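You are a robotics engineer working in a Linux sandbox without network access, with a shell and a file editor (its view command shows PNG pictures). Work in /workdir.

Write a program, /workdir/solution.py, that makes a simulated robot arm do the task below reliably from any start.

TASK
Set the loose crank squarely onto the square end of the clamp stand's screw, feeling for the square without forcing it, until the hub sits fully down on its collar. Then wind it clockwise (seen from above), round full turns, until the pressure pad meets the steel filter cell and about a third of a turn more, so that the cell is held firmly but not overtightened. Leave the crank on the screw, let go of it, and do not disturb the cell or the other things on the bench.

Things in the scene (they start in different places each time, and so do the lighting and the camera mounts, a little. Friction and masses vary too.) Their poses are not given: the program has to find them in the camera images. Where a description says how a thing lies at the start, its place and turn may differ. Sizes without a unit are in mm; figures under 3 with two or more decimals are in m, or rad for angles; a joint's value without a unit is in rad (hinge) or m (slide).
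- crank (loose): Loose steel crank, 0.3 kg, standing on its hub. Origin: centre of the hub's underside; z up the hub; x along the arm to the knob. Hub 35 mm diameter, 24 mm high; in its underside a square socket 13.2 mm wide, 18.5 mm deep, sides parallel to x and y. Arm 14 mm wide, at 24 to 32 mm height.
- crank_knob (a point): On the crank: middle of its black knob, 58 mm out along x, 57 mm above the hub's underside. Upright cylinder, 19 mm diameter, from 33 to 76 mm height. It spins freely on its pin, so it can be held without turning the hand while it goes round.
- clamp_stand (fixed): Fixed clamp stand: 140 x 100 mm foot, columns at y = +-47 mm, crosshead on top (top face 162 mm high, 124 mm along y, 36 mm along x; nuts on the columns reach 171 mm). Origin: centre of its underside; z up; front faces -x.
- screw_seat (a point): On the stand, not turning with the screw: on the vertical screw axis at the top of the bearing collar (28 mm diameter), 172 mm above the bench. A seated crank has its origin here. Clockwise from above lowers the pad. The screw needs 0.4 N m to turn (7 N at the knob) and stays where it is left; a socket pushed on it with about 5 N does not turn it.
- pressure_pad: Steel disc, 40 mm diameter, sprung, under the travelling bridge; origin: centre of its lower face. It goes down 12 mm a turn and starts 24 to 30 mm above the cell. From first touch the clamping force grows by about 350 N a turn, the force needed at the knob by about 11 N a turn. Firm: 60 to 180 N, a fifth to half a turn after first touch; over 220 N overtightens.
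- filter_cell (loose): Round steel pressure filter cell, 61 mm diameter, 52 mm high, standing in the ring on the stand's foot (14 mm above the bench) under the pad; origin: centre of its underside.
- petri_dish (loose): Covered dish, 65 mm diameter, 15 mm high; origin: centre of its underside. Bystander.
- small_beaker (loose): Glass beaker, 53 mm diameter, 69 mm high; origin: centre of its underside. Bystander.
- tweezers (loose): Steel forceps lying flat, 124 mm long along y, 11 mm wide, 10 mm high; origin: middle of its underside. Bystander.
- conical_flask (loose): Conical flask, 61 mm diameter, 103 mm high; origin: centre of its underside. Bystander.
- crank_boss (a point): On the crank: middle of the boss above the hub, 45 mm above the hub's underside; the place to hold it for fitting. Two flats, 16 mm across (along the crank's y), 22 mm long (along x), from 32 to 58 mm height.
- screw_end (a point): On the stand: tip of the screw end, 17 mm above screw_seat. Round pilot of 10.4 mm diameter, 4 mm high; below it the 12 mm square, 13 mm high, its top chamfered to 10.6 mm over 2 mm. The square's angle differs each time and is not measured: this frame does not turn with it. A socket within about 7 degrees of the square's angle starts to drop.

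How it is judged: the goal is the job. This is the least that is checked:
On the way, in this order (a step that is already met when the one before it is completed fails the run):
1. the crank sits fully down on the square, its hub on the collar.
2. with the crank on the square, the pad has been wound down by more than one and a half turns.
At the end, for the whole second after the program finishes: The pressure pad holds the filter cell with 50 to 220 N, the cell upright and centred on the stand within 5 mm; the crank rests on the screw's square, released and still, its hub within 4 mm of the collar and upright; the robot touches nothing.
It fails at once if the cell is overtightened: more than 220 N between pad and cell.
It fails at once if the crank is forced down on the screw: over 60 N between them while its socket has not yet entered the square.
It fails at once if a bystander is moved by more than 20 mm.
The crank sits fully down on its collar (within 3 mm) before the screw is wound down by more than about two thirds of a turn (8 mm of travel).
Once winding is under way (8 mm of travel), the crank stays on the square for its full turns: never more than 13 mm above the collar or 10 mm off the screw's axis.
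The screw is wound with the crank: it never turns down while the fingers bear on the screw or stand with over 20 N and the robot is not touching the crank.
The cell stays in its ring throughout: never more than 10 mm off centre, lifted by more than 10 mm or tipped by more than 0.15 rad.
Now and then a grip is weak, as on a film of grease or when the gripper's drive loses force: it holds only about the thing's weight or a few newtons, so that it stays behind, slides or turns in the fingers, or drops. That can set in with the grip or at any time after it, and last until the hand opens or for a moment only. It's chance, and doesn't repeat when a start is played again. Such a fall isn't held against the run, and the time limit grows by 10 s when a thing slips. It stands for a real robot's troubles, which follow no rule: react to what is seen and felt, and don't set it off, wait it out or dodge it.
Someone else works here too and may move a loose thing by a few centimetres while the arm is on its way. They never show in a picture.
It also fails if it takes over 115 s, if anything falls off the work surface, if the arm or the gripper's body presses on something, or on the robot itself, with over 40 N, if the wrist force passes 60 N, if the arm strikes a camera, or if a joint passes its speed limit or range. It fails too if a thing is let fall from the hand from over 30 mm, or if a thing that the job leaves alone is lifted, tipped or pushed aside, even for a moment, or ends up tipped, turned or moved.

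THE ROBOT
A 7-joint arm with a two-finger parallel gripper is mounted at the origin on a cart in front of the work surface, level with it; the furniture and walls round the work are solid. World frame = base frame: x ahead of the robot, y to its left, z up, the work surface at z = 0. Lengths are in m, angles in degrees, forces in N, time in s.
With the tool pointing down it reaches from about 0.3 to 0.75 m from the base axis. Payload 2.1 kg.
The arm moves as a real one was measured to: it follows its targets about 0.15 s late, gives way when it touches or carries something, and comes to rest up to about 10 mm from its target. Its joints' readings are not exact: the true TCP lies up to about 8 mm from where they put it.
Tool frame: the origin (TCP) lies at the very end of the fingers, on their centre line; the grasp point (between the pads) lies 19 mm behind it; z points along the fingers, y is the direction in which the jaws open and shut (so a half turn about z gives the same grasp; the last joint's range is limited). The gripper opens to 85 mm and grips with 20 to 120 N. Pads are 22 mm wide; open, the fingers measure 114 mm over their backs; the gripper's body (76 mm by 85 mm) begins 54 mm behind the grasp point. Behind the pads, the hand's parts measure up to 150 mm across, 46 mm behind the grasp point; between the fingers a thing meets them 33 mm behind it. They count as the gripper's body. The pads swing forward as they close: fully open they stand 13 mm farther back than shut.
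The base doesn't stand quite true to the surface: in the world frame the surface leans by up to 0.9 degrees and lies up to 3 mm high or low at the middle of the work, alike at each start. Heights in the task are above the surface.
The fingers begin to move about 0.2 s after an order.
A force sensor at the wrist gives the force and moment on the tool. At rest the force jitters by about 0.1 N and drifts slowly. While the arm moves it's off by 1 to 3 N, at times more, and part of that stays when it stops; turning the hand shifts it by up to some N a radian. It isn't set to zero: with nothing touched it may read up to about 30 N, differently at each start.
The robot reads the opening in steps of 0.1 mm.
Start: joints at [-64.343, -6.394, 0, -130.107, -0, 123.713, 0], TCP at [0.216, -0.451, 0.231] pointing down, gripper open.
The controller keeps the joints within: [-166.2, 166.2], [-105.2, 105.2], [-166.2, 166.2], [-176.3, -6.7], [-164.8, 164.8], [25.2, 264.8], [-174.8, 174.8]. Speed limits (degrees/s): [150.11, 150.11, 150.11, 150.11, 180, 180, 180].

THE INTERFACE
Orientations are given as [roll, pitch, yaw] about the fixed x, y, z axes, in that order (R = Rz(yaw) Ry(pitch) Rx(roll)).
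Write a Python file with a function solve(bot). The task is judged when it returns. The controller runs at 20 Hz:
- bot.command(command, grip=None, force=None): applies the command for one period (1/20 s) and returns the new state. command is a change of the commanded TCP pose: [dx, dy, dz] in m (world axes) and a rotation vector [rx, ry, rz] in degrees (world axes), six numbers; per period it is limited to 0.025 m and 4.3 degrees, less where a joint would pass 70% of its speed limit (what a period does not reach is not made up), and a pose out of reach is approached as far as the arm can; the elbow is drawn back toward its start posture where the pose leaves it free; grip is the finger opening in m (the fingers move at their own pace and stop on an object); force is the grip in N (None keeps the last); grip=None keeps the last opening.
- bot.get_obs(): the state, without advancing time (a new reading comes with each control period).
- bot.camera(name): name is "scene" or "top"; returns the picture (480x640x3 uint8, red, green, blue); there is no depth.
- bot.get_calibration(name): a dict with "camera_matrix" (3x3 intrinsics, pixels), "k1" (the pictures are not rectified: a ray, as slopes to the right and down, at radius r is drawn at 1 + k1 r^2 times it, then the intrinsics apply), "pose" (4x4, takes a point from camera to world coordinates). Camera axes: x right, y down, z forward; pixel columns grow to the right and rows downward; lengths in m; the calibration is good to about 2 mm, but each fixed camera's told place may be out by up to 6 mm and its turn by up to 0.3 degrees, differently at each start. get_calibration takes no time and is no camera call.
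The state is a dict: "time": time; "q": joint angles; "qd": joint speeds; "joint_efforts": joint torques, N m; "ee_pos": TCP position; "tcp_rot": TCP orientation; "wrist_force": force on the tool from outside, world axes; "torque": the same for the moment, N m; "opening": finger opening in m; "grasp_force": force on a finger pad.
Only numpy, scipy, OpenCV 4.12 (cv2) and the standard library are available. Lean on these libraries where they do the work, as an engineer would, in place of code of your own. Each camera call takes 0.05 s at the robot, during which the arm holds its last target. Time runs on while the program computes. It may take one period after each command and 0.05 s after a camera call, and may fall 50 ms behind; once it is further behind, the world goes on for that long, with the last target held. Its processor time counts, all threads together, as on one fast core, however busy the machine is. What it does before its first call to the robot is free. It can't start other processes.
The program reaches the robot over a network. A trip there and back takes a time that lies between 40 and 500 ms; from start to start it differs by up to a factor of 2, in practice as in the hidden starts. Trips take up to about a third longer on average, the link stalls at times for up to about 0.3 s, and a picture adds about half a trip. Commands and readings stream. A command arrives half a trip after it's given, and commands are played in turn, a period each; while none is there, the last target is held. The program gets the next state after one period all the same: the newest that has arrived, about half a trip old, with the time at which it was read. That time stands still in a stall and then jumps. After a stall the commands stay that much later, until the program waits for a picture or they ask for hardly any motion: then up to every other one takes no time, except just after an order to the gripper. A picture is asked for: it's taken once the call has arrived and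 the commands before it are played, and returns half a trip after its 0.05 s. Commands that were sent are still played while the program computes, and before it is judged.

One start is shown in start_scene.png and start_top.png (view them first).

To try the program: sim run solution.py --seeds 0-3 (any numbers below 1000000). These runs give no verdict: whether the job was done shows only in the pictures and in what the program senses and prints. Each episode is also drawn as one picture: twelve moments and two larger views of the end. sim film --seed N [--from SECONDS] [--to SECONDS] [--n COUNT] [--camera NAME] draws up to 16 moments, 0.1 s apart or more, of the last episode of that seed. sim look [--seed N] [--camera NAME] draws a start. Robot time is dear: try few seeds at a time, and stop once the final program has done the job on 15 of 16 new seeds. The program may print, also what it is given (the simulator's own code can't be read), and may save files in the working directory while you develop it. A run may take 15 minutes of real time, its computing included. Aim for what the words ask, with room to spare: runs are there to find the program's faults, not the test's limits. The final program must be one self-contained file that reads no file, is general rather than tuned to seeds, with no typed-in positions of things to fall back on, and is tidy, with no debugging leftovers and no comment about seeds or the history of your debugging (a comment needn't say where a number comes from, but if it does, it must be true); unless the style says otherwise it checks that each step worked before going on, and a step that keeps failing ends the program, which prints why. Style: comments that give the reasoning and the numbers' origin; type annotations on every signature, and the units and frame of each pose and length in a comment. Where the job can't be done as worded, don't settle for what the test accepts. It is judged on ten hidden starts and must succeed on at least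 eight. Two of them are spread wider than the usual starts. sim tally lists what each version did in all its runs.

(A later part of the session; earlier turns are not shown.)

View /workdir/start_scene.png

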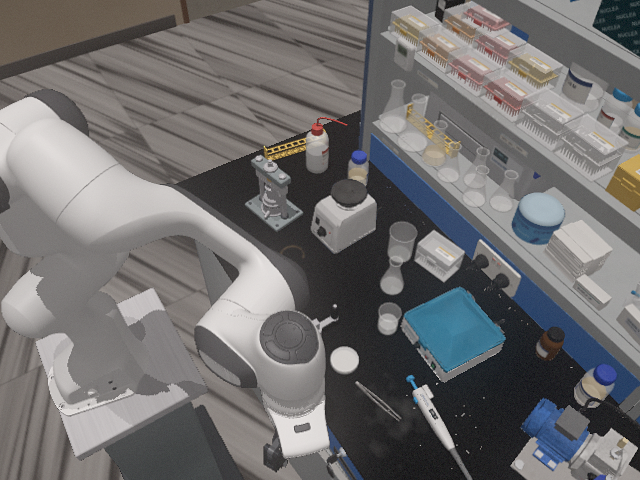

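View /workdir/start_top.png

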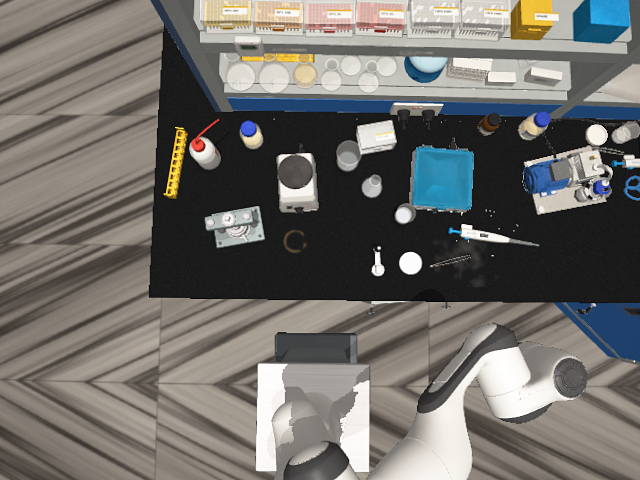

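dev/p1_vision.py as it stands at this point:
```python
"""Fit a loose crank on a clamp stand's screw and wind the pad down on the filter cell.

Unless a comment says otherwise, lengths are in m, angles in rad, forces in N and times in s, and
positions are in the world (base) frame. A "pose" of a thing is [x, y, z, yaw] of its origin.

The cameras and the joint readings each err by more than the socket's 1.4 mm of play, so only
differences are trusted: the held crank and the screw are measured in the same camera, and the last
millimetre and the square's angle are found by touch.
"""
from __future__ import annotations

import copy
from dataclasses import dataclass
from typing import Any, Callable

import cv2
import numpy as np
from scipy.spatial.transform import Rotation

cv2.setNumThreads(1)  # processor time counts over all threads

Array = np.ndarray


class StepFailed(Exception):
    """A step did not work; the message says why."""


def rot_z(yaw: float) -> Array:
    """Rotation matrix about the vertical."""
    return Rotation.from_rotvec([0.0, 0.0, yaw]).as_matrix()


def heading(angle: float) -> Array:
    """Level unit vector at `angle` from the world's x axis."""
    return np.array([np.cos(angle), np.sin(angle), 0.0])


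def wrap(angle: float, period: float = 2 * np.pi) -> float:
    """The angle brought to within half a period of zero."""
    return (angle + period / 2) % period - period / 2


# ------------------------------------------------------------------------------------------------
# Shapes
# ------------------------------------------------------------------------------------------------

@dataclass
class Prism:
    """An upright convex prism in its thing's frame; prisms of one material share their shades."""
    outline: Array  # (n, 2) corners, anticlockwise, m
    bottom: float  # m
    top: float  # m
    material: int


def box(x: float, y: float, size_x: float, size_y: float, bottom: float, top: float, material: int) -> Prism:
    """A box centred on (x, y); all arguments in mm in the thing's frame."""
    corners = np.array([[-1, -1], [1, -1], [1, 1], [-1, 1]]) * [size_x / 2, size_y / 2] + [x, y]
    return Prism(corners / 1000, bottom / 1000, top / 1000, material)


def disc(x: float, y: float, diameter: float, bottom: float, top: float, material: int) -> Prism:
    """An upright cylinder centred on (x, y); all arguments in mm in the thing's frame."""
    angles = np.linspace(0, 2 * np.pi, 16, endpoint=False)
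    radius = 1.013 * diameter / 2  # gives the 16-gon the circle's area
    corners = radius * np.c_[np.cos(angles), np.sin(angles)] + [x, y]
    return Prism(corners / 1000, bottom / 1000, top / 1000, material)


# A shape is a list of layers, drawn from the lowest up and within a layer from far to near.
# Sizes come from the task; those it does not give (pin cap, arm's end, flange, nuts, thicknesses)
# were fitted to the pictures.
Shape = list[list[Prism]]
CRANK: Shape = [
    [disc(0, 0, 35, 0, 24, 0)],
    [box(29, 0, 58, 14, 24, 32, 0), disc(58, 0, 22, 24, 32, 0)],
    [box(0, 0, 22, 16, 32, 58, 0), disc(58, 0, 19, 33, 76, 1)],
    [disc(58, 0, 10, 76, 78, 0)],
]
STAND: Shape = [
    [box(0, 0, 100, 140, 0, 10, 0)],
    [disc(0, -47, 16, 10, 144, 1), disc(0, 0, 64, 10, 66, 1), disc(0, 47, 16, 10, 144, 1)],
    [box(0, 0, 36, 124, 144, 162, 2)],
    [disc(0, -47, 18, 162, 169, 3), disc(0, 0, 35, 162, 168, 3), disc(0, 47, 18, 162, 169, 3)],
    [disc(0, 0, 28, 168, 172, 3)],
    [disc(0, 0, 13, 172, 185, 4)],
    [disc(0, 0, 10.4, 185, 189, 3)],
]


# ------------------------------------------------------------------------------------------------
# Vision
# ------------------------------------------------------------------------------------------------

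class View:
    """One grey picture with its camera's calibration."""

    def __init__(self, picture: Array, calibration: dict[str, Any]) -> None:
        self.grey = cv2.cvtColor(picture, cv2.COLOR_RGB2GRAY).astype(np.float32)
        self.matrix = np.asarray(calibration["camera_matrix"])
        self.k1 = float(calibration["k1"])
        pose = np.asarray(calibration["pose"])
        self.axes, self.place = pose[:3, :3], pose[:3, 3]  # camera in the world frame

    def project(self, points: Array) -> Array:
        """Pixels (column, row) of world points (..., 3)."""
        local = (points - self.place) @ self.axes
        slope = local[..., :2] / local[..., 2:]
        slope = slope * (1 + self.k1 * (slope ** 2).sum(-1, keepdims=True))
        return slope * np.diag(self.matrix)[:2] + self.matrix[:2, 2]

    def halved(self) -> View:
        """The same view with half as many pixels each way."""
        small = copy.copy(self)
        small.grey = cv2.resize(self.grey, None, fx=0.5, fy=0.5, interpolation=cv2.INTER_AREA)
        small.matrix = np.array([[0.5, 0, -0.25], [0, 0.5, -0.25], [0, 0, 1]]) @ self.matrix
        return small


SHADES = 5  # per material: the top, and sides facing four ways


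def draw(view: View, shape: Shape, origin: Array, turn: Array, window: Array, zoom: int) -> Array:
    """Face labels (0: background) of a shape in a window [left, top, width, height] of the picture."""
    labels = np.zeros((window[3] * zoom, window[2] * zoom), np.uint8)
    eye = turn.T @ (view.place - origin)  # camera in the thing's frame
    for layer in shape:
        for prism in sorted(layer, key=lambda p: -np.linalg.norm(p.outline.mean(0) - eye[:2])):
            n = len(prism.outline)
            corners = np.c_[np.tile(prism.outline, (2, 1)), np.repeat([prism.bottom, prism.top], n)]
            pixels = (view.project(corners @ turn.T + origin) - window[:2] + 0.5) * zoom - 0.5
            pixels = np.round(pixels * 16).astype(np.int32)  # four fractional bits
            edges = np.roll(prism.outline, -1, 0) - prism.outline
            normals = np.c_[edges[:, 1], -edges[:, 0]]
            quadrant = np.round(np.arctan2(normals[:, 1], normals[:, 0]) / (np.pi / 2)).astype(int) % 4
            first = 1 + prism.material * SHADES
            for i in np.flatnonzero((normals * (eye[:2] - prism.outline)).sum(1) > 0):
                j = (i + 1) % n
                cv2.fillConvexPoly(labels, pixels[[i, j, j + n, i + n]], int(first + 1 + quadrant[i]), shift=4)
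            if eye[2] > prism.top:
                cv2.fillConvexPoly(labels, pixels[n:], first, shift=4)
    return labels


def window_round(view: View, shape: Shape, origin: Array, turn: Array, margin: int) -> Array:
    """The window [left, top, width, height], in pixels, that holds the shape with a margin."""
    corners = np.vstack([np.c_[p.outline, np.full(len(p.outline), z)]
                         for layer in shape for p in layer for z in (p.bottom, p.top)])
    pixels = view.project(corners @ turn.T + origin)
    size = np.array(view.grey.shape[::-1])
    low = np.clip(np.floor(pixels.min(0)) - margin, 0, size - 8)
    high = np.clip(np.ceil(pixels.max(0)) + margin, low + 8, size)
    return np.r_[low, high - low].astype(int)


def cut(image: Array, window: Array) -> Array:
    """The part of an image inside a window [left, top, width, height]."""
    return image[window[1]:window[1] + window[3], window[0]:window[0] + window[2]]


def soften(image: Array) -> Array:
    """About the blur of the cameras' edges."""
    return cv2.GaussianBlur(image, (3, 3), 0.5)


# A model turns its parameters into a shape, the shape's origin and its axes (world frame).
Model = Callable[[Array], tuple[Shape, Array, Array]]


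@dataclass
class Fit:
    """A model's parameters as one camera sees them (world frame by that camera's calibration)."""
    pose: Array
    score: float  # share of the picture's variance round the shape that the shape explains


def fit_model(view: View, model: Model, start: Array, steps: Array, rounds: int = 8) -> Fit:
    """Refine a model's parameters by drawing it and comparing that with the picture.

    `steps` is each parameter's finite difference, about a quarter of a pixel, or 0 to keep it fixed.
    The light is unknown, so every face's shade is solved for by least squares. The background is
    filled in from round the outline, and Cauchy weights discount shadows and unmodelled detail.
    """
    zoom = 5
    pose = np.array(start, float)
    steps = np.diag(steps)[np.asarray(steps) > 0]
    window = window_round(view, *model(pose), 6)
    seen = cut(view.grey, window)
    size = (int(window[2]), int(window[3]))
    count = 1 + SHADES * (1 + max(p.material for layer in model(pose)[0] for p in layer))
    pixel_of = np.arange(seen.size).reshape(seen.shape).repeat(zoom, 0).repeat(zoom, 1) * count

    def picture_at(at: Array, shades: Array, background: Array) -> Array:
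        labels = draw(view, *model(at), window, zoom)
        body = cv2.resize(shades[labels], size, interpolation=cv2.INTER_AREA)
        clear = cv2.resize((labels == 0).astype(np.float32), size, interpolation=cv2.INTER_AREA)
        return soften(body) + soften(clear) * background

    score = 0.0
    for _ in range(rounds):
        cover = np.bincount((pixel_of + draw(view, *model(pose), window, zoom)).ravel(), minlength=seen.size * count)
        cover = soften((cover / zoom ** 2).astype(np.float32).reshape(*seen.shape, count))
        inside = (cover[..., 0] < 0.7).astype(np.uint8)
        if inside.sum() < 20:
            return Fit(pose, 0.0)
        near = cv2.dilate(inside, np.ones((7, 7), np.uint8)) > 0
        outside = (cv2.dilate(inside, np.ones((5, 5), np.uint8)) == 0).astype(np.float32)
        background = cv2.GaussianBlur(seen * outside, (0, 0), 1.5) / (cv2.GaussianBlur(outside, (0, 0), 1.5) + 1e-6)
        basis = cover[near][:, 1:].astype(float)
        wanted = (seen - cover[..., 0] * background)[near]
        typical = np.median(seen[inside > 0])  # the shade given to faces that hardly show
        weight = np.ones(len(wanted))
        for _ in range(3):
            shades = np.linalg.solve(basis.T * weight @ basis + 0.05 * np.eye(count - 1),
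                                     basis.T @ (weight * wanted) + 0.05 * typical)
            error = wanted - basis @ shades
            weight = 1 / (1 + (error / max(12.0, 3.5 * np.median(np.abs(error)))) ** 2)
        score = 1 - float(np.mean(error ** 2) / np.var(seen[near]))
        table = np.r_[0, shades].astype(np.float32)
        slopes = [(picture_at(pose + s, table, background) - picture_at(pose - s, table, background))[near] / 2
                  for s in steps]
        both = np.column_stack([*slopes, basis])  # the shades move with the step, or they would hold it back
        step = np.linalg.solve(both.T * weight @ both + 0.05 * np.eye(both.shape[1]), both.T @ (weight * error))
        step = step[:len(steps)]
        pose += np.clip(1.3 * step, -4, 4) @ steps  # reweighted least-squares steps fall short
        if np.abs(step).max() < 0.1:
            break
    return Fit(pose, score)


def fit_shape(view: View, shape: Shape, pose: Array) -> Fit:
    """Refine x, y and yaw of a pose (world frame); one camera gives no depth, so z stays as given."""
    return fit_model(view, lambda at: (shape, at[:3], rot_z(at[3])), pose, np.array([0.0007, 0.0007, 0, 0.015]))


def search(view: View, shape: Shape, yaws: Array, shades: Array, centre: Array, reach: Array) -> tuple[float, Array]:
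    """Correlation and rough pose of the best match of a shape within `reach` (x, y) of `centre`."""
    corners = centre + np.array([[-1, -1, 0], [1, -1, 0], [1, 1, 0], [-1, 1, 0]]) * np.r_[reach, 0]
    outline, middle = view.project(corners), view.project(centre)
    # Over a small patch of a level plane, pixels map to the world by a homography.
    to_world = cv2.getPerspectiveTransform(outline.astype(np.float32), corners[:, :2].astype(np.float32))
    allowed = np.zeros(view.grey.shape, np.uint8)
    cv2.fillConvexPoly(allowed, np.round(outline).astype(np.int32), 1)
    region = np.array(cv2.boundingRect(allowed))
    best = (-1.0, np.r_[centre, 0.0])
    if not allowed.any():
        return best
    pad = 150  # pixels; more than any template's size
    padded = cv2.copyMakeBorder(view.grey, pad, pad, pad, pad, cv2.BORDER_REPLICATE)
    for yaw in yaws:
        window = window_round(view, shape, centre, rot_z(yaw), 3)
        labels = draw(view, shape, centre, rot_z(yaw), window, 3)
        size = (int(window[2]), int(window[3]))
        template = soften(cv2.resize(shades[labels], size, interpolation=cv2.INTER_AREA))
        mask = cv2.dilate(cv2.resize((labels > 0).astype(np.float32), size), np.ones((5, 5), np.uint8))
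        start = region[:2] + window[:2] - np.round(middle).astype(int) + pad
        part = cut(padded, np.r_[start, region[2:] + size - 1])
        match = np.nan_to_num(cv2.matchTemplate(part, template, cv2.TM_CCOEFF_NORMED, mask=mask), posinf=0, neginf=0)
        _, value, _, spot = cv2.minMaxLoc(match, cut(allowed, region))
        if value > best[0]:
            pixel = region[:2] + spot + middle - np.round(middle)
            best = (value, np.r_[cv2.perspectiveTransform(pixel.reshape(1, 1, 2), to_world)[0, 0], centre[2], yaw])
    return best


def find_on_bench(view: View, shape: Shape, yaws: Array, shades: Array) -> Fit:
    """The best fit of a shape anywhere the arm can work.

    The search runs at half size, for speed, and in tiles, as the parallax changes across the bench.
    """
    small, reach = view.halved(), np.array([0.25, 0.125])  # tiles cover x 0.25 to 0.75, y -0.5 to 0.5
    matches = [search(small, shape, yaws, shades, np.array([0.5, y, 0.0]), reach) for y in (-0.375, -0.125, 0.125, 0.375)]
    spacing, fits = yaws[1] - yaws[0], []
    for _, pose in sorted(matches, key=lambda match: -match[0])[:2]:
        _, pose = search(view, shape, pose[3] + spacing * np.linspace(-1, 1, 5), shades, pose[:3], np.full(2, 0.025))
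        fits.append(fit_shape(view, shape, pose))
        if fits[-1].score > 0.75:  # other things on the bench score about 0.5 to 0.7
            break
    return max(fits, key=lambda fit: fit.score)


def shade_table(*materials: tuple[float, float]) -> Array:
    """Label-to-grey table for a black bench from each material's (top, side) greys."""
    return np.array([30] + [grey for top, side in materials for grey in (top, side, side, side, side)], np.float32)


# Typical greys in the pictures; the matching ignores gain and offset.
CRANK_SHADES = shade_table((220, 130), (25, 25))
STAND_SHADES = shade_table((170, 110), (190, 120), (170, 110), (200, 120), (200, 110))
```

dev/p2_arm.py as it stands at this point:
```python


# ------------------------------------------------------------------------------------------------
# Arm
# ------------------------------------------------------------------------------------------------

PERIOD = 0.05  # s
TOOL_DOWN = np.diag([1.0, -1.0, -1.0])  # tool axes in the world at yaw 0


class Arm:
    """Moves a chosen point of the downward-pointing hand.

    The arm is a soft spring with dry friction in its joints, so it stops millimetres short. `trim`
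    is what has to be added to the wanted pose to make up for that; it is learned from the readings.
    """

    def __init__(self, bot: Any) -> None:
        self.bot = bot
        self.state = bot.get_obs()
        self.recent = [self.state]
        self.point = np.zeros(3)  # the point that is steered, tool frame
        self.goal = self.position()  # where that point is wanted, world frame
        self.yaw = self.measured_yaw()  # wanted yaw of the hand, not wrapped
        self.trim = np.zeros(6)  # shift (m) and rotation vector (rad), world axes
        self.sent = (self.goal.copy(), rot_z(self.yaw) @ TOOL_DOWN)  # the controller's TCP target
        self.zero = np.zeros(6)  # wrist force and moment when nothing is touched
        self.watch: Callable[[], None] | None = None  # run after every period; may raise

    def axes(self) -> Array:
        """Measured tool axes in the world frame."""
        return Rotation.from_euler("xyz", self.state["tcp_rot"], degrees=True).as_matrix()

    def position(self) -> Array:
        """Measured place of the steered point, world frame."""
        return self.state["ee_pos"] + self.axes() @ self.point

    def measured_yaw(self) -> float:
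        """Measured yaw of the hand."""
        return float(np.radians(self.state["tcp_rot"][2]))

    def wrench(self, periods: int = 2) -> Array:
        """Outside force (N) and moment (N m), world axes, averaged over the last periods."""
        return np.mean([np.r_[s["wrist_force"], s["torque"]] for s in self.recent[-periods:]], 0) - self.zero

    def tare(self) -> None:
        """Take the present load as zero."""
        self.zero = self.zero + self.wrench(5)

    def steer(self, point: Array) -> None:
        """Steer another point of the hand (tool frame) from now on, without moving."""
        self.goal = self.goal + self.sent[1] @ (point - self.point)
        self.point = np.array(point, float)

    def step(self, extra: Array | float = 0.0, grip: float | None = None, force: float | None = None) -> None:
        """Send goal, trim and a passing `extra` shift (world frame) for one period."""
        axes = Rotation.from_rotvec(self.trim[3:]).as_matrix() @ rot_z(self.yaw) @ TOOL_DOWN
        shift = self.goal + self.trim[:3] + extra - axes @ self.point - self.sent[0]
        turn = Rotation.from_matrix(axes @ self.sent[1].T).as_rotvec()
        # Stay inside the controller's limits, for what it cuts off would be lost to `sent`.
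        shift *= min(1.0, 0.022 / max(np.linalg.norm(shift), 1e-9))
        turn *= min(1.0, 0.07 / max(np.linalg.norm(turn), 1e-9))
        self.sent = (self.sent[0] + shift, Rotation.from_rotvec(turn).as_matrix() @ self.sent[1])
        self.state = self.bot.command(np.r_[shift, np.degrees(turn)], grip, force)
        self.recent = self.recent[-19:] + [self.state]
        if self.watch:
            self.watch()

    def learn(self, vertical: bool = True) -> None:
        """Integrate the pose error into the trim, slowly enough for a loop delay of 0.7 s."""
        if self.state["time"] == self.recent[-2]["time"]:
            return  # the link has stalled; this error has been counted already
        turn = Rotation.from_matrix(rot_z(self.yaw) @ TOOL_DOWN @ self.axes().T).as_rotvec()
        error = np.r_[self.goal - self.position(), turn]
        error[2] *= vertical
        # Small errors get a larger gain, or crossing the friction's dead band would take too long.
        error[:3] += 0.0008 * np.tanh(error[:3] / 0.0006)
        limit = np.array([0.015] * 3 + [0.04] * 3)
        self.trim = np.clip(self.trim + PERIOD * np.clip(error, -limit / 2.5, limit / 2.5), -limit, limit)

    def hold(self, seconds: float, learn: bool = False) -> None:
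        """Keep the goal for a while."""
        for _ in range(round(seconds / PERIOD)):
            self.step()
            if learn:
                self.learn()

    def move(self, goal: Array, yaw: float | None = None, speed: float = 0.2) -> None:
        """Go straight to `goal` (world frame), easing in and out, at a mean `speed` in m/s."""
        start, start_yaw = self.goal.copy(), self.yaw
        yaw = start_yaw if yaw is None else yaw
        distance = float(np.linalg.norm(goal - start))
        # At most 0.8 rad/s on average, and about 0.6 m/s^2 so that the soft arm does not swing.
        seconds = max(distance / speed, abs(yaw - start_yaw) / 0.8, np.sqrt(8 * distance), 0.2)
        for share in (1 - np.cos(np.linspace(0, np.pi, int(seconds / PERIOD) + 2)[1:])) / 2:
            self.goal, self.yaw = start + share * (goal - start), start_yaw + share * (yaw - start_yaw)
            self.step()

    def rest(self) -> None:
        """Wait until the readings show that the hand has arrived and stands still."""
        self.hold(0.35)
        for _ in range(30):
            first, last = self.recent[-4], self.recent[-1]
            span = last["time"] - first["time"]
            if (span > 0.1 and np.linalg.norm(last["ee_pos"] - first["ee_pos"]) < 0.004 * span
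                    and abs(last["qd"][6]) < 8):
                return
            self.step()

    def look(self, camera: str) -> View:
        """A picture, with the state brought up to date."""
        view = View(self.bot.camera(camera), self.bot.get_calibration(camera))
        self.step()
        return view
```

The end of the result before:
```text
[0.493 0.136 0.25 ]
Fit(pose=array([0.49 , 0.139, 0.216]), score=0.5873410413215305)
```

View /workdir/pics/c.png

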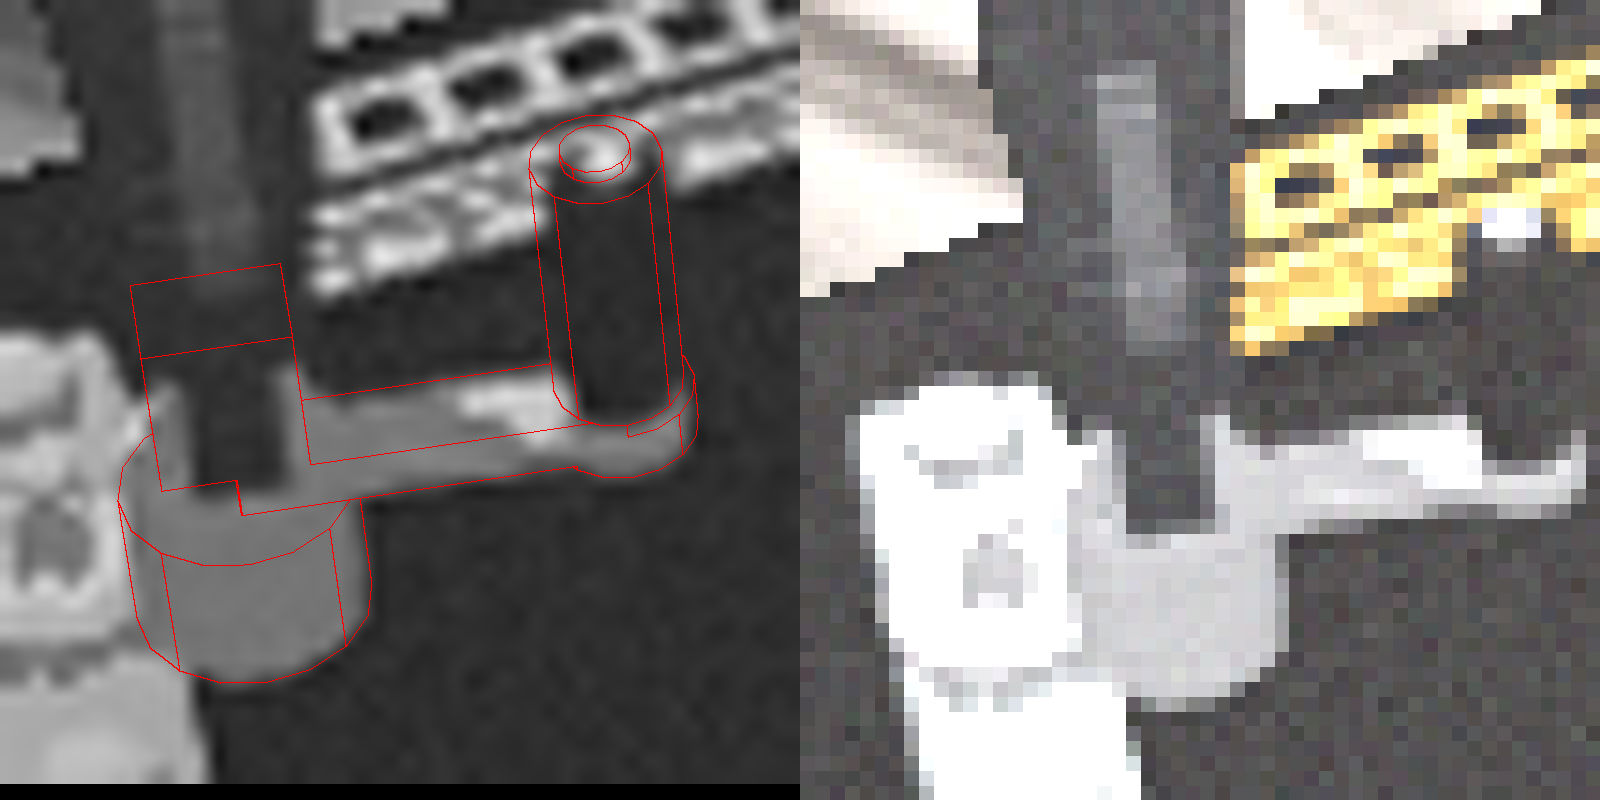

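```bash
cd /workdir; python3 - <<'E'
s=open('dev/p1_vision.py').read()
s=s.replace('''            if eye[2] > prism.top:
                cv2.fillConvexPoly(labels, pixels[n:], first, shift=4)
''','''            if not prism.bottom <= eye[2] <= prism.top:
                cv2.fillConvexPoly(labels, pixels[n:] if eye[2] > prism.top else pixels[:n], first, shift=4)
''')
s=s.replace('''def heading(''','''def rot_y(pitch: float) -> Array:
    """Rotation matrix about y; a positive pitch dips the x axis."""
    c, s = np.cos(pitch), np.sin(pitch)
    return np.array([[c, 0.0, s], [0.0, 1.0, 0.0], [-s, 0.0, c]])


def heading(''')
s=s.replace('''    return Rotation.from_rotvec([0.0, 0.0, yaw]).as_matrix()''','''    c, s = np.cos(yaw), np.sin(yaw)
    return np.array([[c, -s, 0.0], [s, c, 0.0], [0.0, 0.0, 1.0]])''')
s=s.replace("[box(29, 0, 58, 14, 24, 32, 0), disc","[box(24, 0, 70, 14, 24, 32, 0), disc")
s+='''

def fit_screw_tip(view: View, stand: Array) -> Array:
    """The screw's tip (world frame by this camera) from the stand's rough pose.

    The stand's lean is left free, so that the foot cannot pull the tip aside on a bench that is not level.
    """
    def model(at: Array) -> tuple[Shape, Array, Array]:
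        turn = Rotation.from_rotvec([at[4], at[5], 0.0]).as_matrix() @ rot_z(at[3])
        return STAND, at[:3] - TIP_HEIGHT * turn[:, 2], turn

    start = np.r_[stand + [0, 0, TIP_HEIGHT, 0], 0, 0]
    return fit_model(view, model, start, np.array([0.0007, 0.0007, 0, 0.015, 0.005, 0.005]), rounds=5).pose[:3]


def fit_held_crank(view: View, hub: Array, turn: Array) -> Fit:
    """Measure the crank in the fingers, seen side-on.

    `hub` and `turn` are its expected origin and axes (world frame). The fit's parameters are the
    origin (x, y, z; z as given), the pitch it has turned by in the fingers, and the fingertips' x
    and z in the crank's frame.
    """
    side = np.sign((view.place - hub) @ turn[:, 1])

    def model(at: Array) -> tuple[Shape, Array, Array]:
        x, z = at[4:] * 1000
        # The near finger: its grey pad, then its black back and link (sizes from the pictures).
        finger = [[box(x, side * 11, 22, 7, z, z + 37, 2)], [box(x, side * 17, 14.5, 6, z + 1, z + 37, 3)],
                  [box(x, side * 18, 36, 24, z + 37, z + 48, 3)]]
        return CRANK + finger, at[:3], turn @ rot_y(at[3])

    fits = []
    for pitch in np.radians([0, 20, 40]):  # a crank that slips sinks at its knob
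        _, rough = search(view, CRANK, [0.0], CRANK_SHADES, hub, np.full(2, 0.03), turn @ rot_y(pitch))
        start = np.r_[rough[:3], pitch, 0.0, HUB_HEIGHT + 0.001]
        fits.append(fit_model(view, model, start, np.array([0.0007, 0.0007, 0, 0.015, 0.001, 0.001]), rounds=10))
        if fits[0].score > 0.7 and abs(fits[0].pose[3]) < 0.06:
            break
    return max(fits, key=lambda fit: fit.score)
'''
s=s.replace('''centre: Array, reach: Array) -> tuple[float, Array]:
    """Correlation and rough pose of the best match of a shape within `reach` (x, y) of `centre`."""''','''centre: Array, reach: Array,
           attitude: Array = np.eye(3)) -> tuple[float, Array]:
    """Correlation and rough pose of the best match of a shape within `reach` (x, y) of `centre`.

    `attitude` holds the shape's axes at yaw 0 (world frame).
    """''')
s=s.replace("centre, rot_z(yaw), 3)","centre, rot_z(yaw) @ attitude, 3)").replace("centre, rot_z(yaw), window, 3)","centre, rot_z(yaw) @ attitude, window, 3)")
s=s.replace('''    The search runs at half size, for speed, and in tiles, as the parallax changes across the bench.
    """
    small, reach = view.halved(), np.array([0.25, 0.125])  # tiles cover x 0.25 to 0.75, y -0.5 to 0.5
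    matches = [search(small,''','''    The search runs in tiles, as the parallax changes across the bench.
    """
    reach = np.array([0.25, 0.125])  # the tiles cover x 0.25 to 0.75, y -0.5 to 0.5
    matches = [search(view,''')
s=s.replace('''# A shape is a list''','''# Sizes from the task, m.
HUB_HEIGHT = 0.024
BOSS_TOP = 0.058
CRANK_RADIUS = 0.058
SEAT_HEIGHT = 0.172  # the collar's top above the bench
TIP_HEIGHT = 0.189  # the screw's tip above the bench

# A shape is a list''')
open('dev/p1_vision.py','w').write(s)
s=open('dev/p2_arm.py').read()
s=s.replace("rot_z(self.yaw) @ TOOL_DOWN","self.wanted_axes()")
s=s.replace("        self.trim = np.zeros(6)","        self.pitch = 0.0  # wanted lean of the hand about its jaw axis\n        self.trim = np.zeros(6)")
s=s.replace('''    def position(self)''','''    def wanted_axes(self) -> Array:
        """Wanted tool axes in the world frame."""
        return rot_z(self.yaw) @ rot_y(self.pitch) @ TOOL_DOWN

    def position(self)''')
s=s.replace("self.goal + self.sent[1] @ (point","self.goal + self.wanted_axes() @ (point")
a=s.index("    def move(");b=s.index("    def rest(")
s=s[:a]+'''    def move(self, goal: Array, yaw: float | None = None, pitch: float | None = None, speed: float = 0.2) -> None:
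        """Go straight to `goal` (world frame), easing in and out, at a mean `speed` in m/s."""
        start = np.r_[self.goal, self.yaw, self.pitch]
        change = np.r_[goal, self.yaw if yaw is None else yaw, self.pitch if pitch is None else pitch] - start
        distance = float(np.linalg.norm(change[:3]))
        # At most 0.8 rad/s on average, and about 0.6 m/s^2 so that the soft arm does not swing.
        seconds = max(distance / speed, abs(change[3]) / 0.8, abs(change[4]) / 0.4, np.sqrt(8 * distance), 0.2)
        for share in (1 - np.cos(np.linspace(0, np.pi, int(seconds / PERIOD) + 2)[1:])) / 2:
            now = start + share * change
            self.goal, self.yaw, self.pitch = now[:3], now[3], now[4]
            self.step()

    def lower(self, floor: float, speed: float, stop_force: float) -> bool:
        """Go down along the hand's axis to the height `floor`; True if an upward force stopped it first."""
        along = self.wanted_axes()[:, 2]
        while self.goal[2] > floor:
            if self.wrench()[2] > stop_force:
                return True
            self.goal = self.goal + along * speed * PERIOD
            self.step()
            self.learn(vertical=False)
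        return False

    def press(self, force: float, rate: float = 0.012) -> None:
        """Shift the goal's height for one period, at up to `rate` m/s, toward an upward contact `force`."""
        if self.fresh():
            self.goal[2] += PERIOD * np.clip(1.2 * (self.wrench()[2] - force) / STIFFNESS, -rate, rate)

    def ease(self, force: float) -> None:
        """After a touch, back off at once to about `force`."""
        self.rest()
        self.goal[2] += (self.wrench()[2] - force) / STIFFNESS

    def fingers(self, opening: float, force: float | None = None) -> None:
        """Order an opening (m) and wait until the fingers have reached it or stopped on something."""
        before = self.state["opening"]
        self.step(grip=opening, force=force)
        for _ in range(40):
            self.step()
            now = self.state["opening"]
            stopped = (abs(now - before) > 0.001 and self.state["time"] > self.recent[-3]["time"]
                       and abs(now - self.recent[-3]["opening"]) < 0.0003)
            if stopped or abs(now - opening) < 0.001:
                return

'''+s[b:]
s=s.replace('''        if self.state["time"] == self.recent[-2]["time"]:
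            return  # the link has stalled; this error has been counted already
''','''        if not self.fresh():
            return
''')
s=s.replace('''    def tare(''','''    def fresh(self) -> bool:
        """False while the link stalls and the last reading is repeated."""
        return self.state["time"] > self.recent[-2]["time"]

    def tare(''')
s=s.replace("self.recent = [self.state]","self.recent = [self.state] * 20")
s=s.replace("TOOL_DOWN = ","STIFFNESS = 1200.0  # N/m, of the arm along the vertical, measured by pressing on the stand\nTOOL_DOWN = ")
open('dev/p2_arm.py','w').write(s)
E
cat > dev/p3_job.py <<'E'


# ------------------------------------------------------------------------------------------------
# The job
# ------------------------------------------------------------------------------------------------

GRIP_FORCE = 80.0  # N
CARRY_HEIGHT = 0.215  # of the hub's underside: clears the screw's tip by 26 mm
HOVER_HEIGHT = 0.15  # of the TCP: clears the flask and leaves the crank in the scene camera's sight
KNOB_GRIP_HEIGHT = 0.044  # of the fingertips above the hub's underside: 12 mm clear of the crank's arm
KNOB_FORCE_PER_TURN = 11.0  # N, after the pad's first touch
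EXTRA_TURNS = 1 / 3


class GripLost(Exception):
    """The thing in the fingers is slipping or gone."""


def first_touch(turns: Array, forces: Array) -> tuple[float, float]:
    """When the pad met the cell (turns), and how much the knob force has risen since (N).

    The knob force is fitted as a steady part, a ripple that repeats every turn (sensor bias and the
    arm's own friction), and a ramp of the known slope. The ramp's start is the one that fits best.
    """
    angle = 2 * np.pi * turns
    basis = np.column_stack([np.ones_like(turns), np.cos(angle), np.sin(angle), np.cos(2 * angle), np.sin(2 * angle)])
    starts = np.arange(1.85, 2.62, 0.01)  # 24 to 30 mm at 12 mm a turn, with room for the socket's play
    ramps = KNOB_FORCE_PER_TURN * np.maximum(turns[:, None] - starts, 0)
    rest = forces[:, None] - ramps
    errors = rest - basis @ np.linalg.lstsq(basis, rest, rcond=None)[0]
    best = int(np.argmin(np.sqrt(0.25 + errors ** 2).sum(0)))  # grows only linearly for spikes
    return float(starts[best]), float(np.mean((errors + ramps)[-6:, best]))


class Job:
    """The steps of the task and what has been learned on the way."""

    def __init__(self, bot: Any) -> None:
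        self.arm = Arm(bot)
        self.sign = 1.0  # +1 if the held crank's x axis is the tool's, -1 if it is the opposite
        self.pick_spot = np.zeros(3)  # where the crank was picked up: a place known to be free
        self.axis = np.zeros(3)  # the screw's seat by the joint readings
        self.knob_angle = 0.0  # world yaw of the seated crank, not wrapped

        top, self.scene = self.arm.look("top"), self.arm.look("scene")
        # The stand looks alike from front and back, so half a turn covers it; half size is enough.
        stand = find_on_bench(top.halved(), STAND, np.radians(np.arange(-90, 90, 15)), STAND_SHADES)
        stand = fit_shape(top, STAND, stand.pose)
        if stand.score < 0.6:
            raise StepFailed("the clamp stand was not found")
        _, rough = search(self.scene, STAND, [stand.pose[3]], STAND_SHADES, stand.pose[:3], np.full(2, 0.03))
        seen = fit_shape(self.scene, STAND, rough)
        self.tip_seen = fit_screw_tip(self.scene, seen.pose)  # by the scene camera
        # The cameras err independently, so their mean is the best guess: this is added to what the
        # scene camera sees, and taken from what the top camera sees.
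        self.scene_shift = (stand.pose - seen.pose)[:3] / 2
        crank = find_on_bench(top, CRANK, np.radians(np.arange(0, 360, 15)), CRANK_SHADES)
        if crank.score < 0.7:
            raise StepFailed("the crank was not found")
        self.crank = crank.pose - np.r_[self.scene_shift, 0]  # pose on the bench
        sight = self.tip_seen - self.scene.place
        self.side_on = wrap(np.arctan2(sight[1], sight[0]) + np.pi / 2, np.pi)  # yaw that shows the crank's side
        dbg('survey',stand,seen,self.tip_seen,crank)

    def crank_axes(self) -> Array:
        """Axes of the held crank in the world frame, by the joint readings."""
        return self.arm.axes() @ np.diag([self.sign, -self.sign, -1.0])

    def holding(self) -> None:
        """Raise GripLost if the fingers have closed on nothing."""
        if self.arm.state["opening"] < 0.011:  # the boss reads about 14 mm, the knob 17 mm
            raise GripLost("it has left the fingers")

    def holding_firmly(self) -> None:
        """Raise GripLost also if the grip has lost its force."""
        self.holding()
        if self.arm.state["grasp_force"] < GRIP_FORCE / 3:
            raise GripLost("the grip has gone weak")

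    def open_hand(self, opening: float = 0.042) -> None:
        """Let go, and steer the TCP again."""
        self.arm.watch = None
        self.arm.fingers(opening)
        self.arm.steer(np.zeros(3))

    # -- Picking up

    def hover_over_crank(self) -> None:
        """Go above the crank and look again, since someone may have moved it meanwhile."""
        arm = self.arm
        for _ in range(4):
            yaw = self.side_on + wrap(self.crank[3] - self.side_on, np.pi)
            arm.move(self.crank[:3] + [0, 0, HOVER_HEIGHT], yaw, speed=0.25)
            arm.rest()
            view = arm.look("scene")
            fit = fit_shape(view, CRANK, search(view, CRANK, [self.crank[3]], CRANK_SHADES,
                                                self.crank[:3] - self.scene_shift, np.full(2, 0.015))[1])
            dbg('hover',fit)
            if fit.score < 0.7:
                fit = fit_shape(view, CRANK, search(view, CRANK, np.radians(np.arange(0, 360, 12)), CRANK_SHADES,
                                                    self.crank[:3] - self.scene_shift, np.full(2, 0.08))[1])
                dbg('hover wide',fit)
            change = fit.pose + np.r_[self.scene_shift, 0] - self.crank
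            if np.linalg.norm(change[:2]) < 0.006 and abs(wrap(change[3])) < 0.1:
                return
            self.crank = self.crank + change
        raise StepFailed("the crank does not stay in one place")

    def pick(self) -> None:
        """Grip the boss with the fingertips down on the hub, and lift the crank off the bench."""
        arm = self.arm
        arm.step(grip=0.046, force=20.0)
        self.hover_over_crank()
        self.sign = float(np.sign(np.cos(self.crank[3] - arm.yaw)))
        arm.tare()
        arm.move(self.crank[:3] + [0, 0, 0.10])
        if arm.lower(0.040, 0.035, 4.0):
            raise GripLost("the fingers met something on the way down")
        arm.rest()
        # Nearly shut, the fingers centre the boss and can then feel for the top of the hub. A grip
        # that deep has the most pad on the flats, and the hub's height in the hand is known.
        arm.fingers(0.021)
        if not arm.lower(0.008, 0.012, 2.0):
            raise GripLost("the hub was not under the fingers")
        arm.ease(-1.0)
        hub_top = arm.position()[2]
        dbg('hub top',arm.position(),arm.wrench())
        arm.fingers(0.0, GRIP_FORCE)
        arm.steer(np.array([0, 0, HUB_HEIGHT + max(0.0, arm.position()[2] - hub_top)]))
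        self.pick_spot = arm.position()
        dbg('gripped',arm.position(),arm.point,arm.wrench(),arm.state['opening'],arm.state['grasp_force'])
        arm.watch = self.holding_firmly
        arm.trim[:] = 0.0
        arm.move(arm.goal + [0, 0, 0.03])

    # -- Fitting

    def gauge_spot(self) -> Array:
        """A place for the hub near the screw where the scene camera sees the crank against dark bench."""
        def clutter(spot: Array) -> float:
            turn = rot_z(self.side_on + (self.sign < 0) * np.pi)
            window = window_round(self.scene, CRANK, spot, turn, 8)
            labels = draw(self.scene, CRANK, spot, turn, window, 1)
            round_crank = cv2.dilate(labels, np.ones((11, 11), np.uint8)) > 0
            # A nearer spot is worth 10 grey levels per 0.1 m: the errors that cancel are local.
            return float(cut(self.scene.grey, window)[round_crank].mean() + 100 * np.linalg.norm(spot - self.tip_seen))

        spots = [np.array([self.tip_seen[0] + dx, self.tip_seen[1] + dy, CARRY_HEIGHT])
                 for dx in np.arange(-0.08, 0.11, 0.02) for dy in np.arange(-0.20, 0.01, 0.02)]
        return min((spot for spot in spots if 0.38 < np.hypot(*spot[:2]) < 0.72), key=clutter)

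    def gauge(self) -> tuple[Array, Array]:
        """Show the held crank to the scene camera; returns the hub's place as seen and as read (world frame)."""
        arm = self.arm
        spot = self.gauge_spot()
        if arm.goal[2] < CARRY_HEIGHT - 0.01:
            arm.move(np.r_[arm.goal[:2], CARRY_HEIGHT])
        arm.move(spot + self.scene_shift, self.side_on)
        arm.rest()
        view = arm.look("scene")
        fit = fit_held_crank(view, arm.position() - self.scene_shift, self.crank_axes())
        dbg('gauge',fit,arm.position(),arm.wrench())
        arm.steer(np.array([-self.sign * fit.pose[4], 0.0, arm.point[2]]))
        return fit.pose[:3], arm.position()

    def screw_from(self, seen: Array, read: Array, tip_height: float) -> Array:
        """The screw's tip by the joint readings, from a gauging and the height at which the tip is read."""
        ray = seen - self.scene.place
        true_height = read[2] - tip_height + TIP_HEIGHT  # of the hub at the gauging, as the camera counts
        hub = seen + ray * (true_height - seen[2]) / ray[2]
        return np.r_[(read + self.tip_seen - hub)[:2], tip_height]

    def find_pilot(self, tip: Array) -> bool:
        """Slide the hub lightly over the screw's tip, in widening loops round `tip`, until it drops on."""
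        arm = self.arm
        arm.goal[:2] = tip[:2]
        radial = heading(np.arctan2(tip[1], tip[0]))
        across = np.cross([0, 0, 1], radial)
        for i in range(220):
            loops = i * PERIOD / 1.2
            # The loops widen by less than the 2.8 mm of play. Joint friction swallows the first
            # 4 mm toward the base and the first 2 mm across.
            radius = min(0.0012 * max(loops - 1, 0), 0.008)
            angle = 2 * np.pi * loops
            arm.step(min(2 * loops, 1) * (radial * np.cos(angle) * (radius + 0.005) + across * np.sin(angle) * (radius + 0.003)))
            arm.learn(vertical=False)
            arm.press(4.5, 0.004)
            if arm.position()[2] < tip[2] - 0.0025:  # the pilot is 4 mm high
                arm.goal[2] -= 0.003
                arm.hold(0.5)
                dbg('pilot',i,(arm.position()-tip)*1000,arm.wrench())
                return True
        return False

    def find_square(self, tip: Array) -> bool:
        """Turn the crank on the pilot under a light push until it drops on the square, and seat it."""
        arm = self.arm
        start = arm.yaw
        while arm.position()[2] > tip[2] - 0.0065:  # past the pilot and the chamfer
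            if start - arm.yaw > np.radians(125):  # a quarter turn and the arm's lag
                return False
            arm.yaw -= np.radians(22) * PERIOD
            arm.press(5.0)
            arm.step()
        entry = arm.yaw = arm.yaw + wrap(arm.measured_yaw() - arm.yaw)  # take back the overshoot
        dbg('square',np.degrees(start-entry),(arm.position()-tip)*1000,arm.wrench())
        for i in range(120):
            if i > 40:  # it binds: rock it within the socket's play
                arm.yaw = entry + np.radians(5) * np.sin((i - 40) * 2 * np.pi / 30)
            arm.press(12.0)
            arm.step()
            if arm.position()[2] < tip[2] - 0.0155 and arm.wrench()[2] > 5.0:  # 17 mm from tip to collar
                arm.ease(1.0)
                dbg('seated',i,(arm.position()-tip)*1000,arm.wrench())
                return True
        return False

    def fit_crank(self) -> None:
        """Put the held crank on the screw, fully down, and let go of it."""
        arm = self.arm
        for _ in range(3):
            seen, read = self.gauge()
            arm.watch = self.holding
            # Land beside the socket on purpose: the tip's height is not known well enough to tell
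            # the tip from the pilot's foot, and the camera's estimate depends on that height.
            landing = self.screw_from(seen, read, TIP_HEIGHT) + 0.005 * heading(self.side_on)
            arm.move(np.r_[landing[:2], CARRY_HEIGHT])
            arm.hold(0.4, learn=False)
            arm.tare()
            if arm.lower(TIP_HEIGHT - 0.02, 0.011, 2.0):
                arm.ease(4.0)
                tip = self.screw_from(seen, read, arm.position()[2])
                dbg('touch',arm.position(),tip,arm.wrench())
                if self.find_pilot(tip) and self.find_square(tip):
                    self.axis = arm.position()
                    self.knob_angle = arm.measured_yaw() + (self.sign < 0) * np.pi
                    arm.hold(0.2)
                    self.open_hand()
                    return
            arm.move(np.r_[arm.goal[:2], CARRY_HEIGHT])
        raise StepFailed("the socket did not go down on the square in three tries")

    # -- Winding

    def grip_knob(self) -> None:
        """Slide the open fingers from the boss along the crank's arm, and close them on the knob."""
        arm = self.arm
        arm.trim[:] = 0.0
        arm.move(np.r_[arm.goal[:2], self.axis[2] + KNOB_GRIP_HEIGHT])
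        arm.move(self.axis + CRANK_RADIUS * heading(self.knob_angle) + [0, 0, KNOB_GRIP_HEIGHT])
        arm.rest()
        arm.hold(1.2, learn=True)
        arm.tare()
        dbg('at knob',(arm.position()-arm.goal)*1000)
        arm.fingers(0.0, GRIP_FORCE)
        arm.steer(np.array([0.0, 0.0, -0.016]))  # the middle of the pads' hold on the knob
        dbg('knob',(arm.position()-arm.goal)*1000,arm.wrench(),arm.state['opening'],arm.state['grasp_force'])

    def wind(self) -> None:
        """Take the knob round until a third of a turn after the pad's first touch."""
        arm = self.arm
        start = self.knob_angle
        self.grip_knob()
        arm.watch = self.holding
        turns, forces = [], []
        wanted, speed, touch, rise = self.knob_angle, 0.0, 2.62, 0.0
        while True:
            offset = arm.position() - self.axis
            self.knob_angle += wrap(np.arctan2(offset[1], offset[0]) - self.knob_angle)
            done = (start - self.knob_angle) / (2 * np.pi)
            if arm.fresh() and done > 0.1:
                turns.append(done)
                forces.append(arm.wrench(1)[:3] @ heading(self.knob_angle + np.pi / 2))
                if done > 1.9:
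                    touch, rise = first_touch(np.array(turns), np.array(forces))
            left = touch + EXTRA_TURNS - done
            if left < 0.02:
                break
            if self.knob_angle - wanted > 1.4:
                raise StepFailed("the crank does not turn")
            speed = min(speed + 0.01, 0.13, 0.6 * left + 0.01)  # turns/s
            wanted -= 2 * np.pi * speed * PERIOD
            arm.goal[:2] = (self.axis + 0.060 * heading(wanted))[:2]
            arm.press(1.0, 0.003)
            arm.step()
        dbg('wound',done,touch,rise,self.axis,start,arm.zero)
        arm.move(np.r_[(self.axis + CRANK_RADIUS * heading(self.knob_angle - 0.03))[:2], arm.goal[2]])
        arm.rest()
        dbg('relaxed',arm.wrench())
        self.open_hand(0.036)
        arm.move(arm.goal + [0, 0, 0.07])
        arm.rest()
        arm.look('scene')

    def run(self) -> None:
        """Do the whole job."""
        for _ in range(4):
            try:
                self.pick()
                self.fit_crank()
                break
            except GripLost as trouble:
                dbg('LOST',trouble)
                self.arm.watch = None
                self.arm.hold(1.0)
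                self.arm.look('scene')
                return
        self.wind()


def solve(bot: Any) -> None:
    """Entry point."""
    try:
        Job(bot).run()
    except StepFailed as failure:
        print(f"Stopped: {failure}.")
E
cat > dev/go.sh <<'E'
cd /workdir; cat dev/p1_vision.py dev/p2_arm.py dev/p3_job.py dev/logwrap.py > dev/run.py; sim run dev/run.py --seeds $1
E
bash dev/go.sh 1-2
```

```text
seed 1: ran (71.7 s, 2.27 s of it while the program computed)
  peaks (forces smoothed over 0.04 s; joint_speed as a share of its limit): {'wrist_N': 10.81, 'joint_speed': 0.45}
  printed:
    3.0 survey Fit(pose=array([0.5191, 0.3102, 0.    , 0.3193]), score=0.8854307508614866) Fit(pose=array([0.525 , 0.3021, 0.    , 0.3068]), score=0.7957903053652666) [0.5241 0.3021 0.189 ] Fit(pose=array([0.4987, 0.071 , 0.    , 3.1581]), score=0.9220102926893219)
    6.8 hover Fit(pose=array([0.5049, 0.0632, 0.    , 3.1297]), score=0.8664016702701619)
    12.2 hub top [0.5025 0.0655 0.0335] [-1.971  -0.9546  8.7156 -0.2919  0.5849  0.0048]
    12.9 gripped [0.5035 0.0656 0.0095] [0.     0.     0.0246] [ 0.1657 -1.1369  1.8458 -0.4318 -0.0408  0.0101] 0.014497000000000001 79.44419234390807
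    16.7 gauge Fit(pose=array([ 0.5591,  0.0926,  0.2091, -0.0153,  0.0037,  0.0224]), score=0.7522035486748909) [0.5617 0.1027 0.2091] [-0.1215 -0.7004 -3.576   0.0367  0.0025  0.0189]
    20.6 touch [0.5335 0.3088 0.1975] [0.526  0.3033 0.1975] [-0.5756 -1.4165  5.5042 -0.1538  0.2043  0.0058]
    25.6 pilot 91 [ 1.2058  1.0344 -3.9473] [ 1.0815  1.1046  1.3735  0.6109 -0.3267  0.0108]
    35.8 gauge Fit(pose=array([ 0.556 ,  0.1032,  0.2075, -0.0361,  0.0027,  0.0219]), score=0.7361490279551588) [0.5628 0.1122 0.2075] [ 0.1196 -1.2678 -0.0064 -0.1613 -0.0966  0.0101]
    39.8 touch [0.5337 0.3081 0.1975] [0.5258 0.3038 0.1975] [-0.072  -1.0445  5.1129 -0.0844  0.0803  0.0133]
    45.0 pilot 93 [ 1.091   0.7705 -3.7751] [-2.1376  2.6238  0.6178  1.1544  0.6843  0.0029]
    55.1 gauge Fit(pose=array([ 0.5592,  0.1019,  0.2075, -0.0229,  0.0039,  0.0219]), score=0.7332585851845823) [0.565  0.1109 0.2075] [ 0.0577 -1.1096 -0.1145 -0.0822 -0.0384  0.0093]
    58.8 touch [0.5367 0.309  0.1977] [0.5268 0.3027 0.1977] [ 0.0602 -0.0297  4.4493  0.089   0.1216 -0.0049]
    63.9 pilot 91 [-0.5307  1.6337 -3.6821] [ 2.3601  5.1302  0.4196  1.7708 -0.5774  0.0059]
    Stopped: the socket did not go down on the square in three tries.
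    /workdir/data/r226930_111.pkl
seed 2: ran (66.77 s, 2.06 s of it while the program computed)
  peaks (forces smoothed over 0.04 s; joint_speed as a share of its limit): {'wrist_N': 9.07, 'joint_speed': 0.58}; upsets: ['crank was moved 19 mm at 4.4 s']
  printed:
    2.5 survey Fit(pose=array([ 0.5213,  0.3245,  0.    , -0.2839]), score=0.828193306889389) Fit(pose=array([ 0.5123,  0.3268,  0.    , -0.2899]), score=0.7436683946860136) [0.5122 0.3264 0.189 ] Fit(pose=array([ 0.51  , -0.0791,  0.    , -0.105 ]), score=0.9269079307063264)
    5.8 hover Fit(pose=array([ 0.5183, -0.0831,  0.    , -0.1045]), score=0.863850868691217)
    7.3 hover Fit(pose=array([ 0.5184, -0.0832,  0.    , -0.1047]), score=0.865154732257901)
    12.3 hub top [ 0.523  -0.0856  0.0351] [-1.5327  0.0135  6.3988 -0.0308  0.4594 -0.0162]
    13.1 gripped [ 0.524  -0.0862  0.0111] [0.     0.     0.0245] [-0.0804 -0.3025  1.6236 -0.1     0.0318 -0.0056] 0.014497000000000001 80.29613934668305
    17.2 gauge Fit(pose=array([0.4894, 0.1173, 0.2089, 0.0264, 0.0038, 0.0219]), score=0.7838729287581769) [0.4989 0.1222 0.2089] [-0.0882 -0.0815 -2.5517  0.0418 -0.0303  0.003 ]
    21.2 touch [0.5219 0.329  0.1974] [0.5145 0.3248 0.1974] [-1.1918 -0.9613  4.9519 -0.1287  0.2452 -0.0049]
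    26.5 pilot 96 [ 0.8077  1.4864 -4.078 ] [-2.5155 -0.4102  2.4368  0.0629  0.6384  0.0023]
    36.8 gauge Fit(pose=array([ 0.4901,  0.1243,  0.2095, -0.0037, -0.0017,  0.0221]), score=0.7222972869193527) [0.4949 0.1298 0.2095] [-0.5358 -0.6546 -0.1166 -0.1005 -0.0681 -0.01  ]
    40.8 touch [0.5255 0.3275 0.1974] [0.5182 0.3216 0.1974] [-0.2719 -1.4747  5.565  -0.2749  0.1138  0.0018]
    42.3 pilot 19 [-1.0737  2.3236 -3.8447] [ 2.9605  2.3645  2.1649  0.9653 -0.8893 -0.013 ]
    52.5 gauge Fit(pose=array([0.4779, 0.1198, 0.2096, 0.0261, 0.0039, 0.0218]), score=0.8038697676799864) [0.4898 0.1219 0.2096] [ 0.4066 -0.8485  0.0561 -0.1042 -0.1642 -0.006 ]
    56.5 touch [0.5212 0.3261 0.1974] [0.5155 0.3231 0.1974] [-0.1792 -1.2824  5.0399 -0.3156  0.0943  0.0147]
    59.1 pilot 41 [-1.653   2.3271 -3.8689] [ 1.4204  2.1676  0.7775  0.7057 -0.4004 -0.0064]
    Stopped: the socket did not go down on the square in three tries.
    /workdir/data/r226923_28.pkl
seed 1 drawn, picture: /workdir/pics/film_6_1.png
seed 2 drawn, picture: /workdir/pics/film_6_2.png
2 run
```

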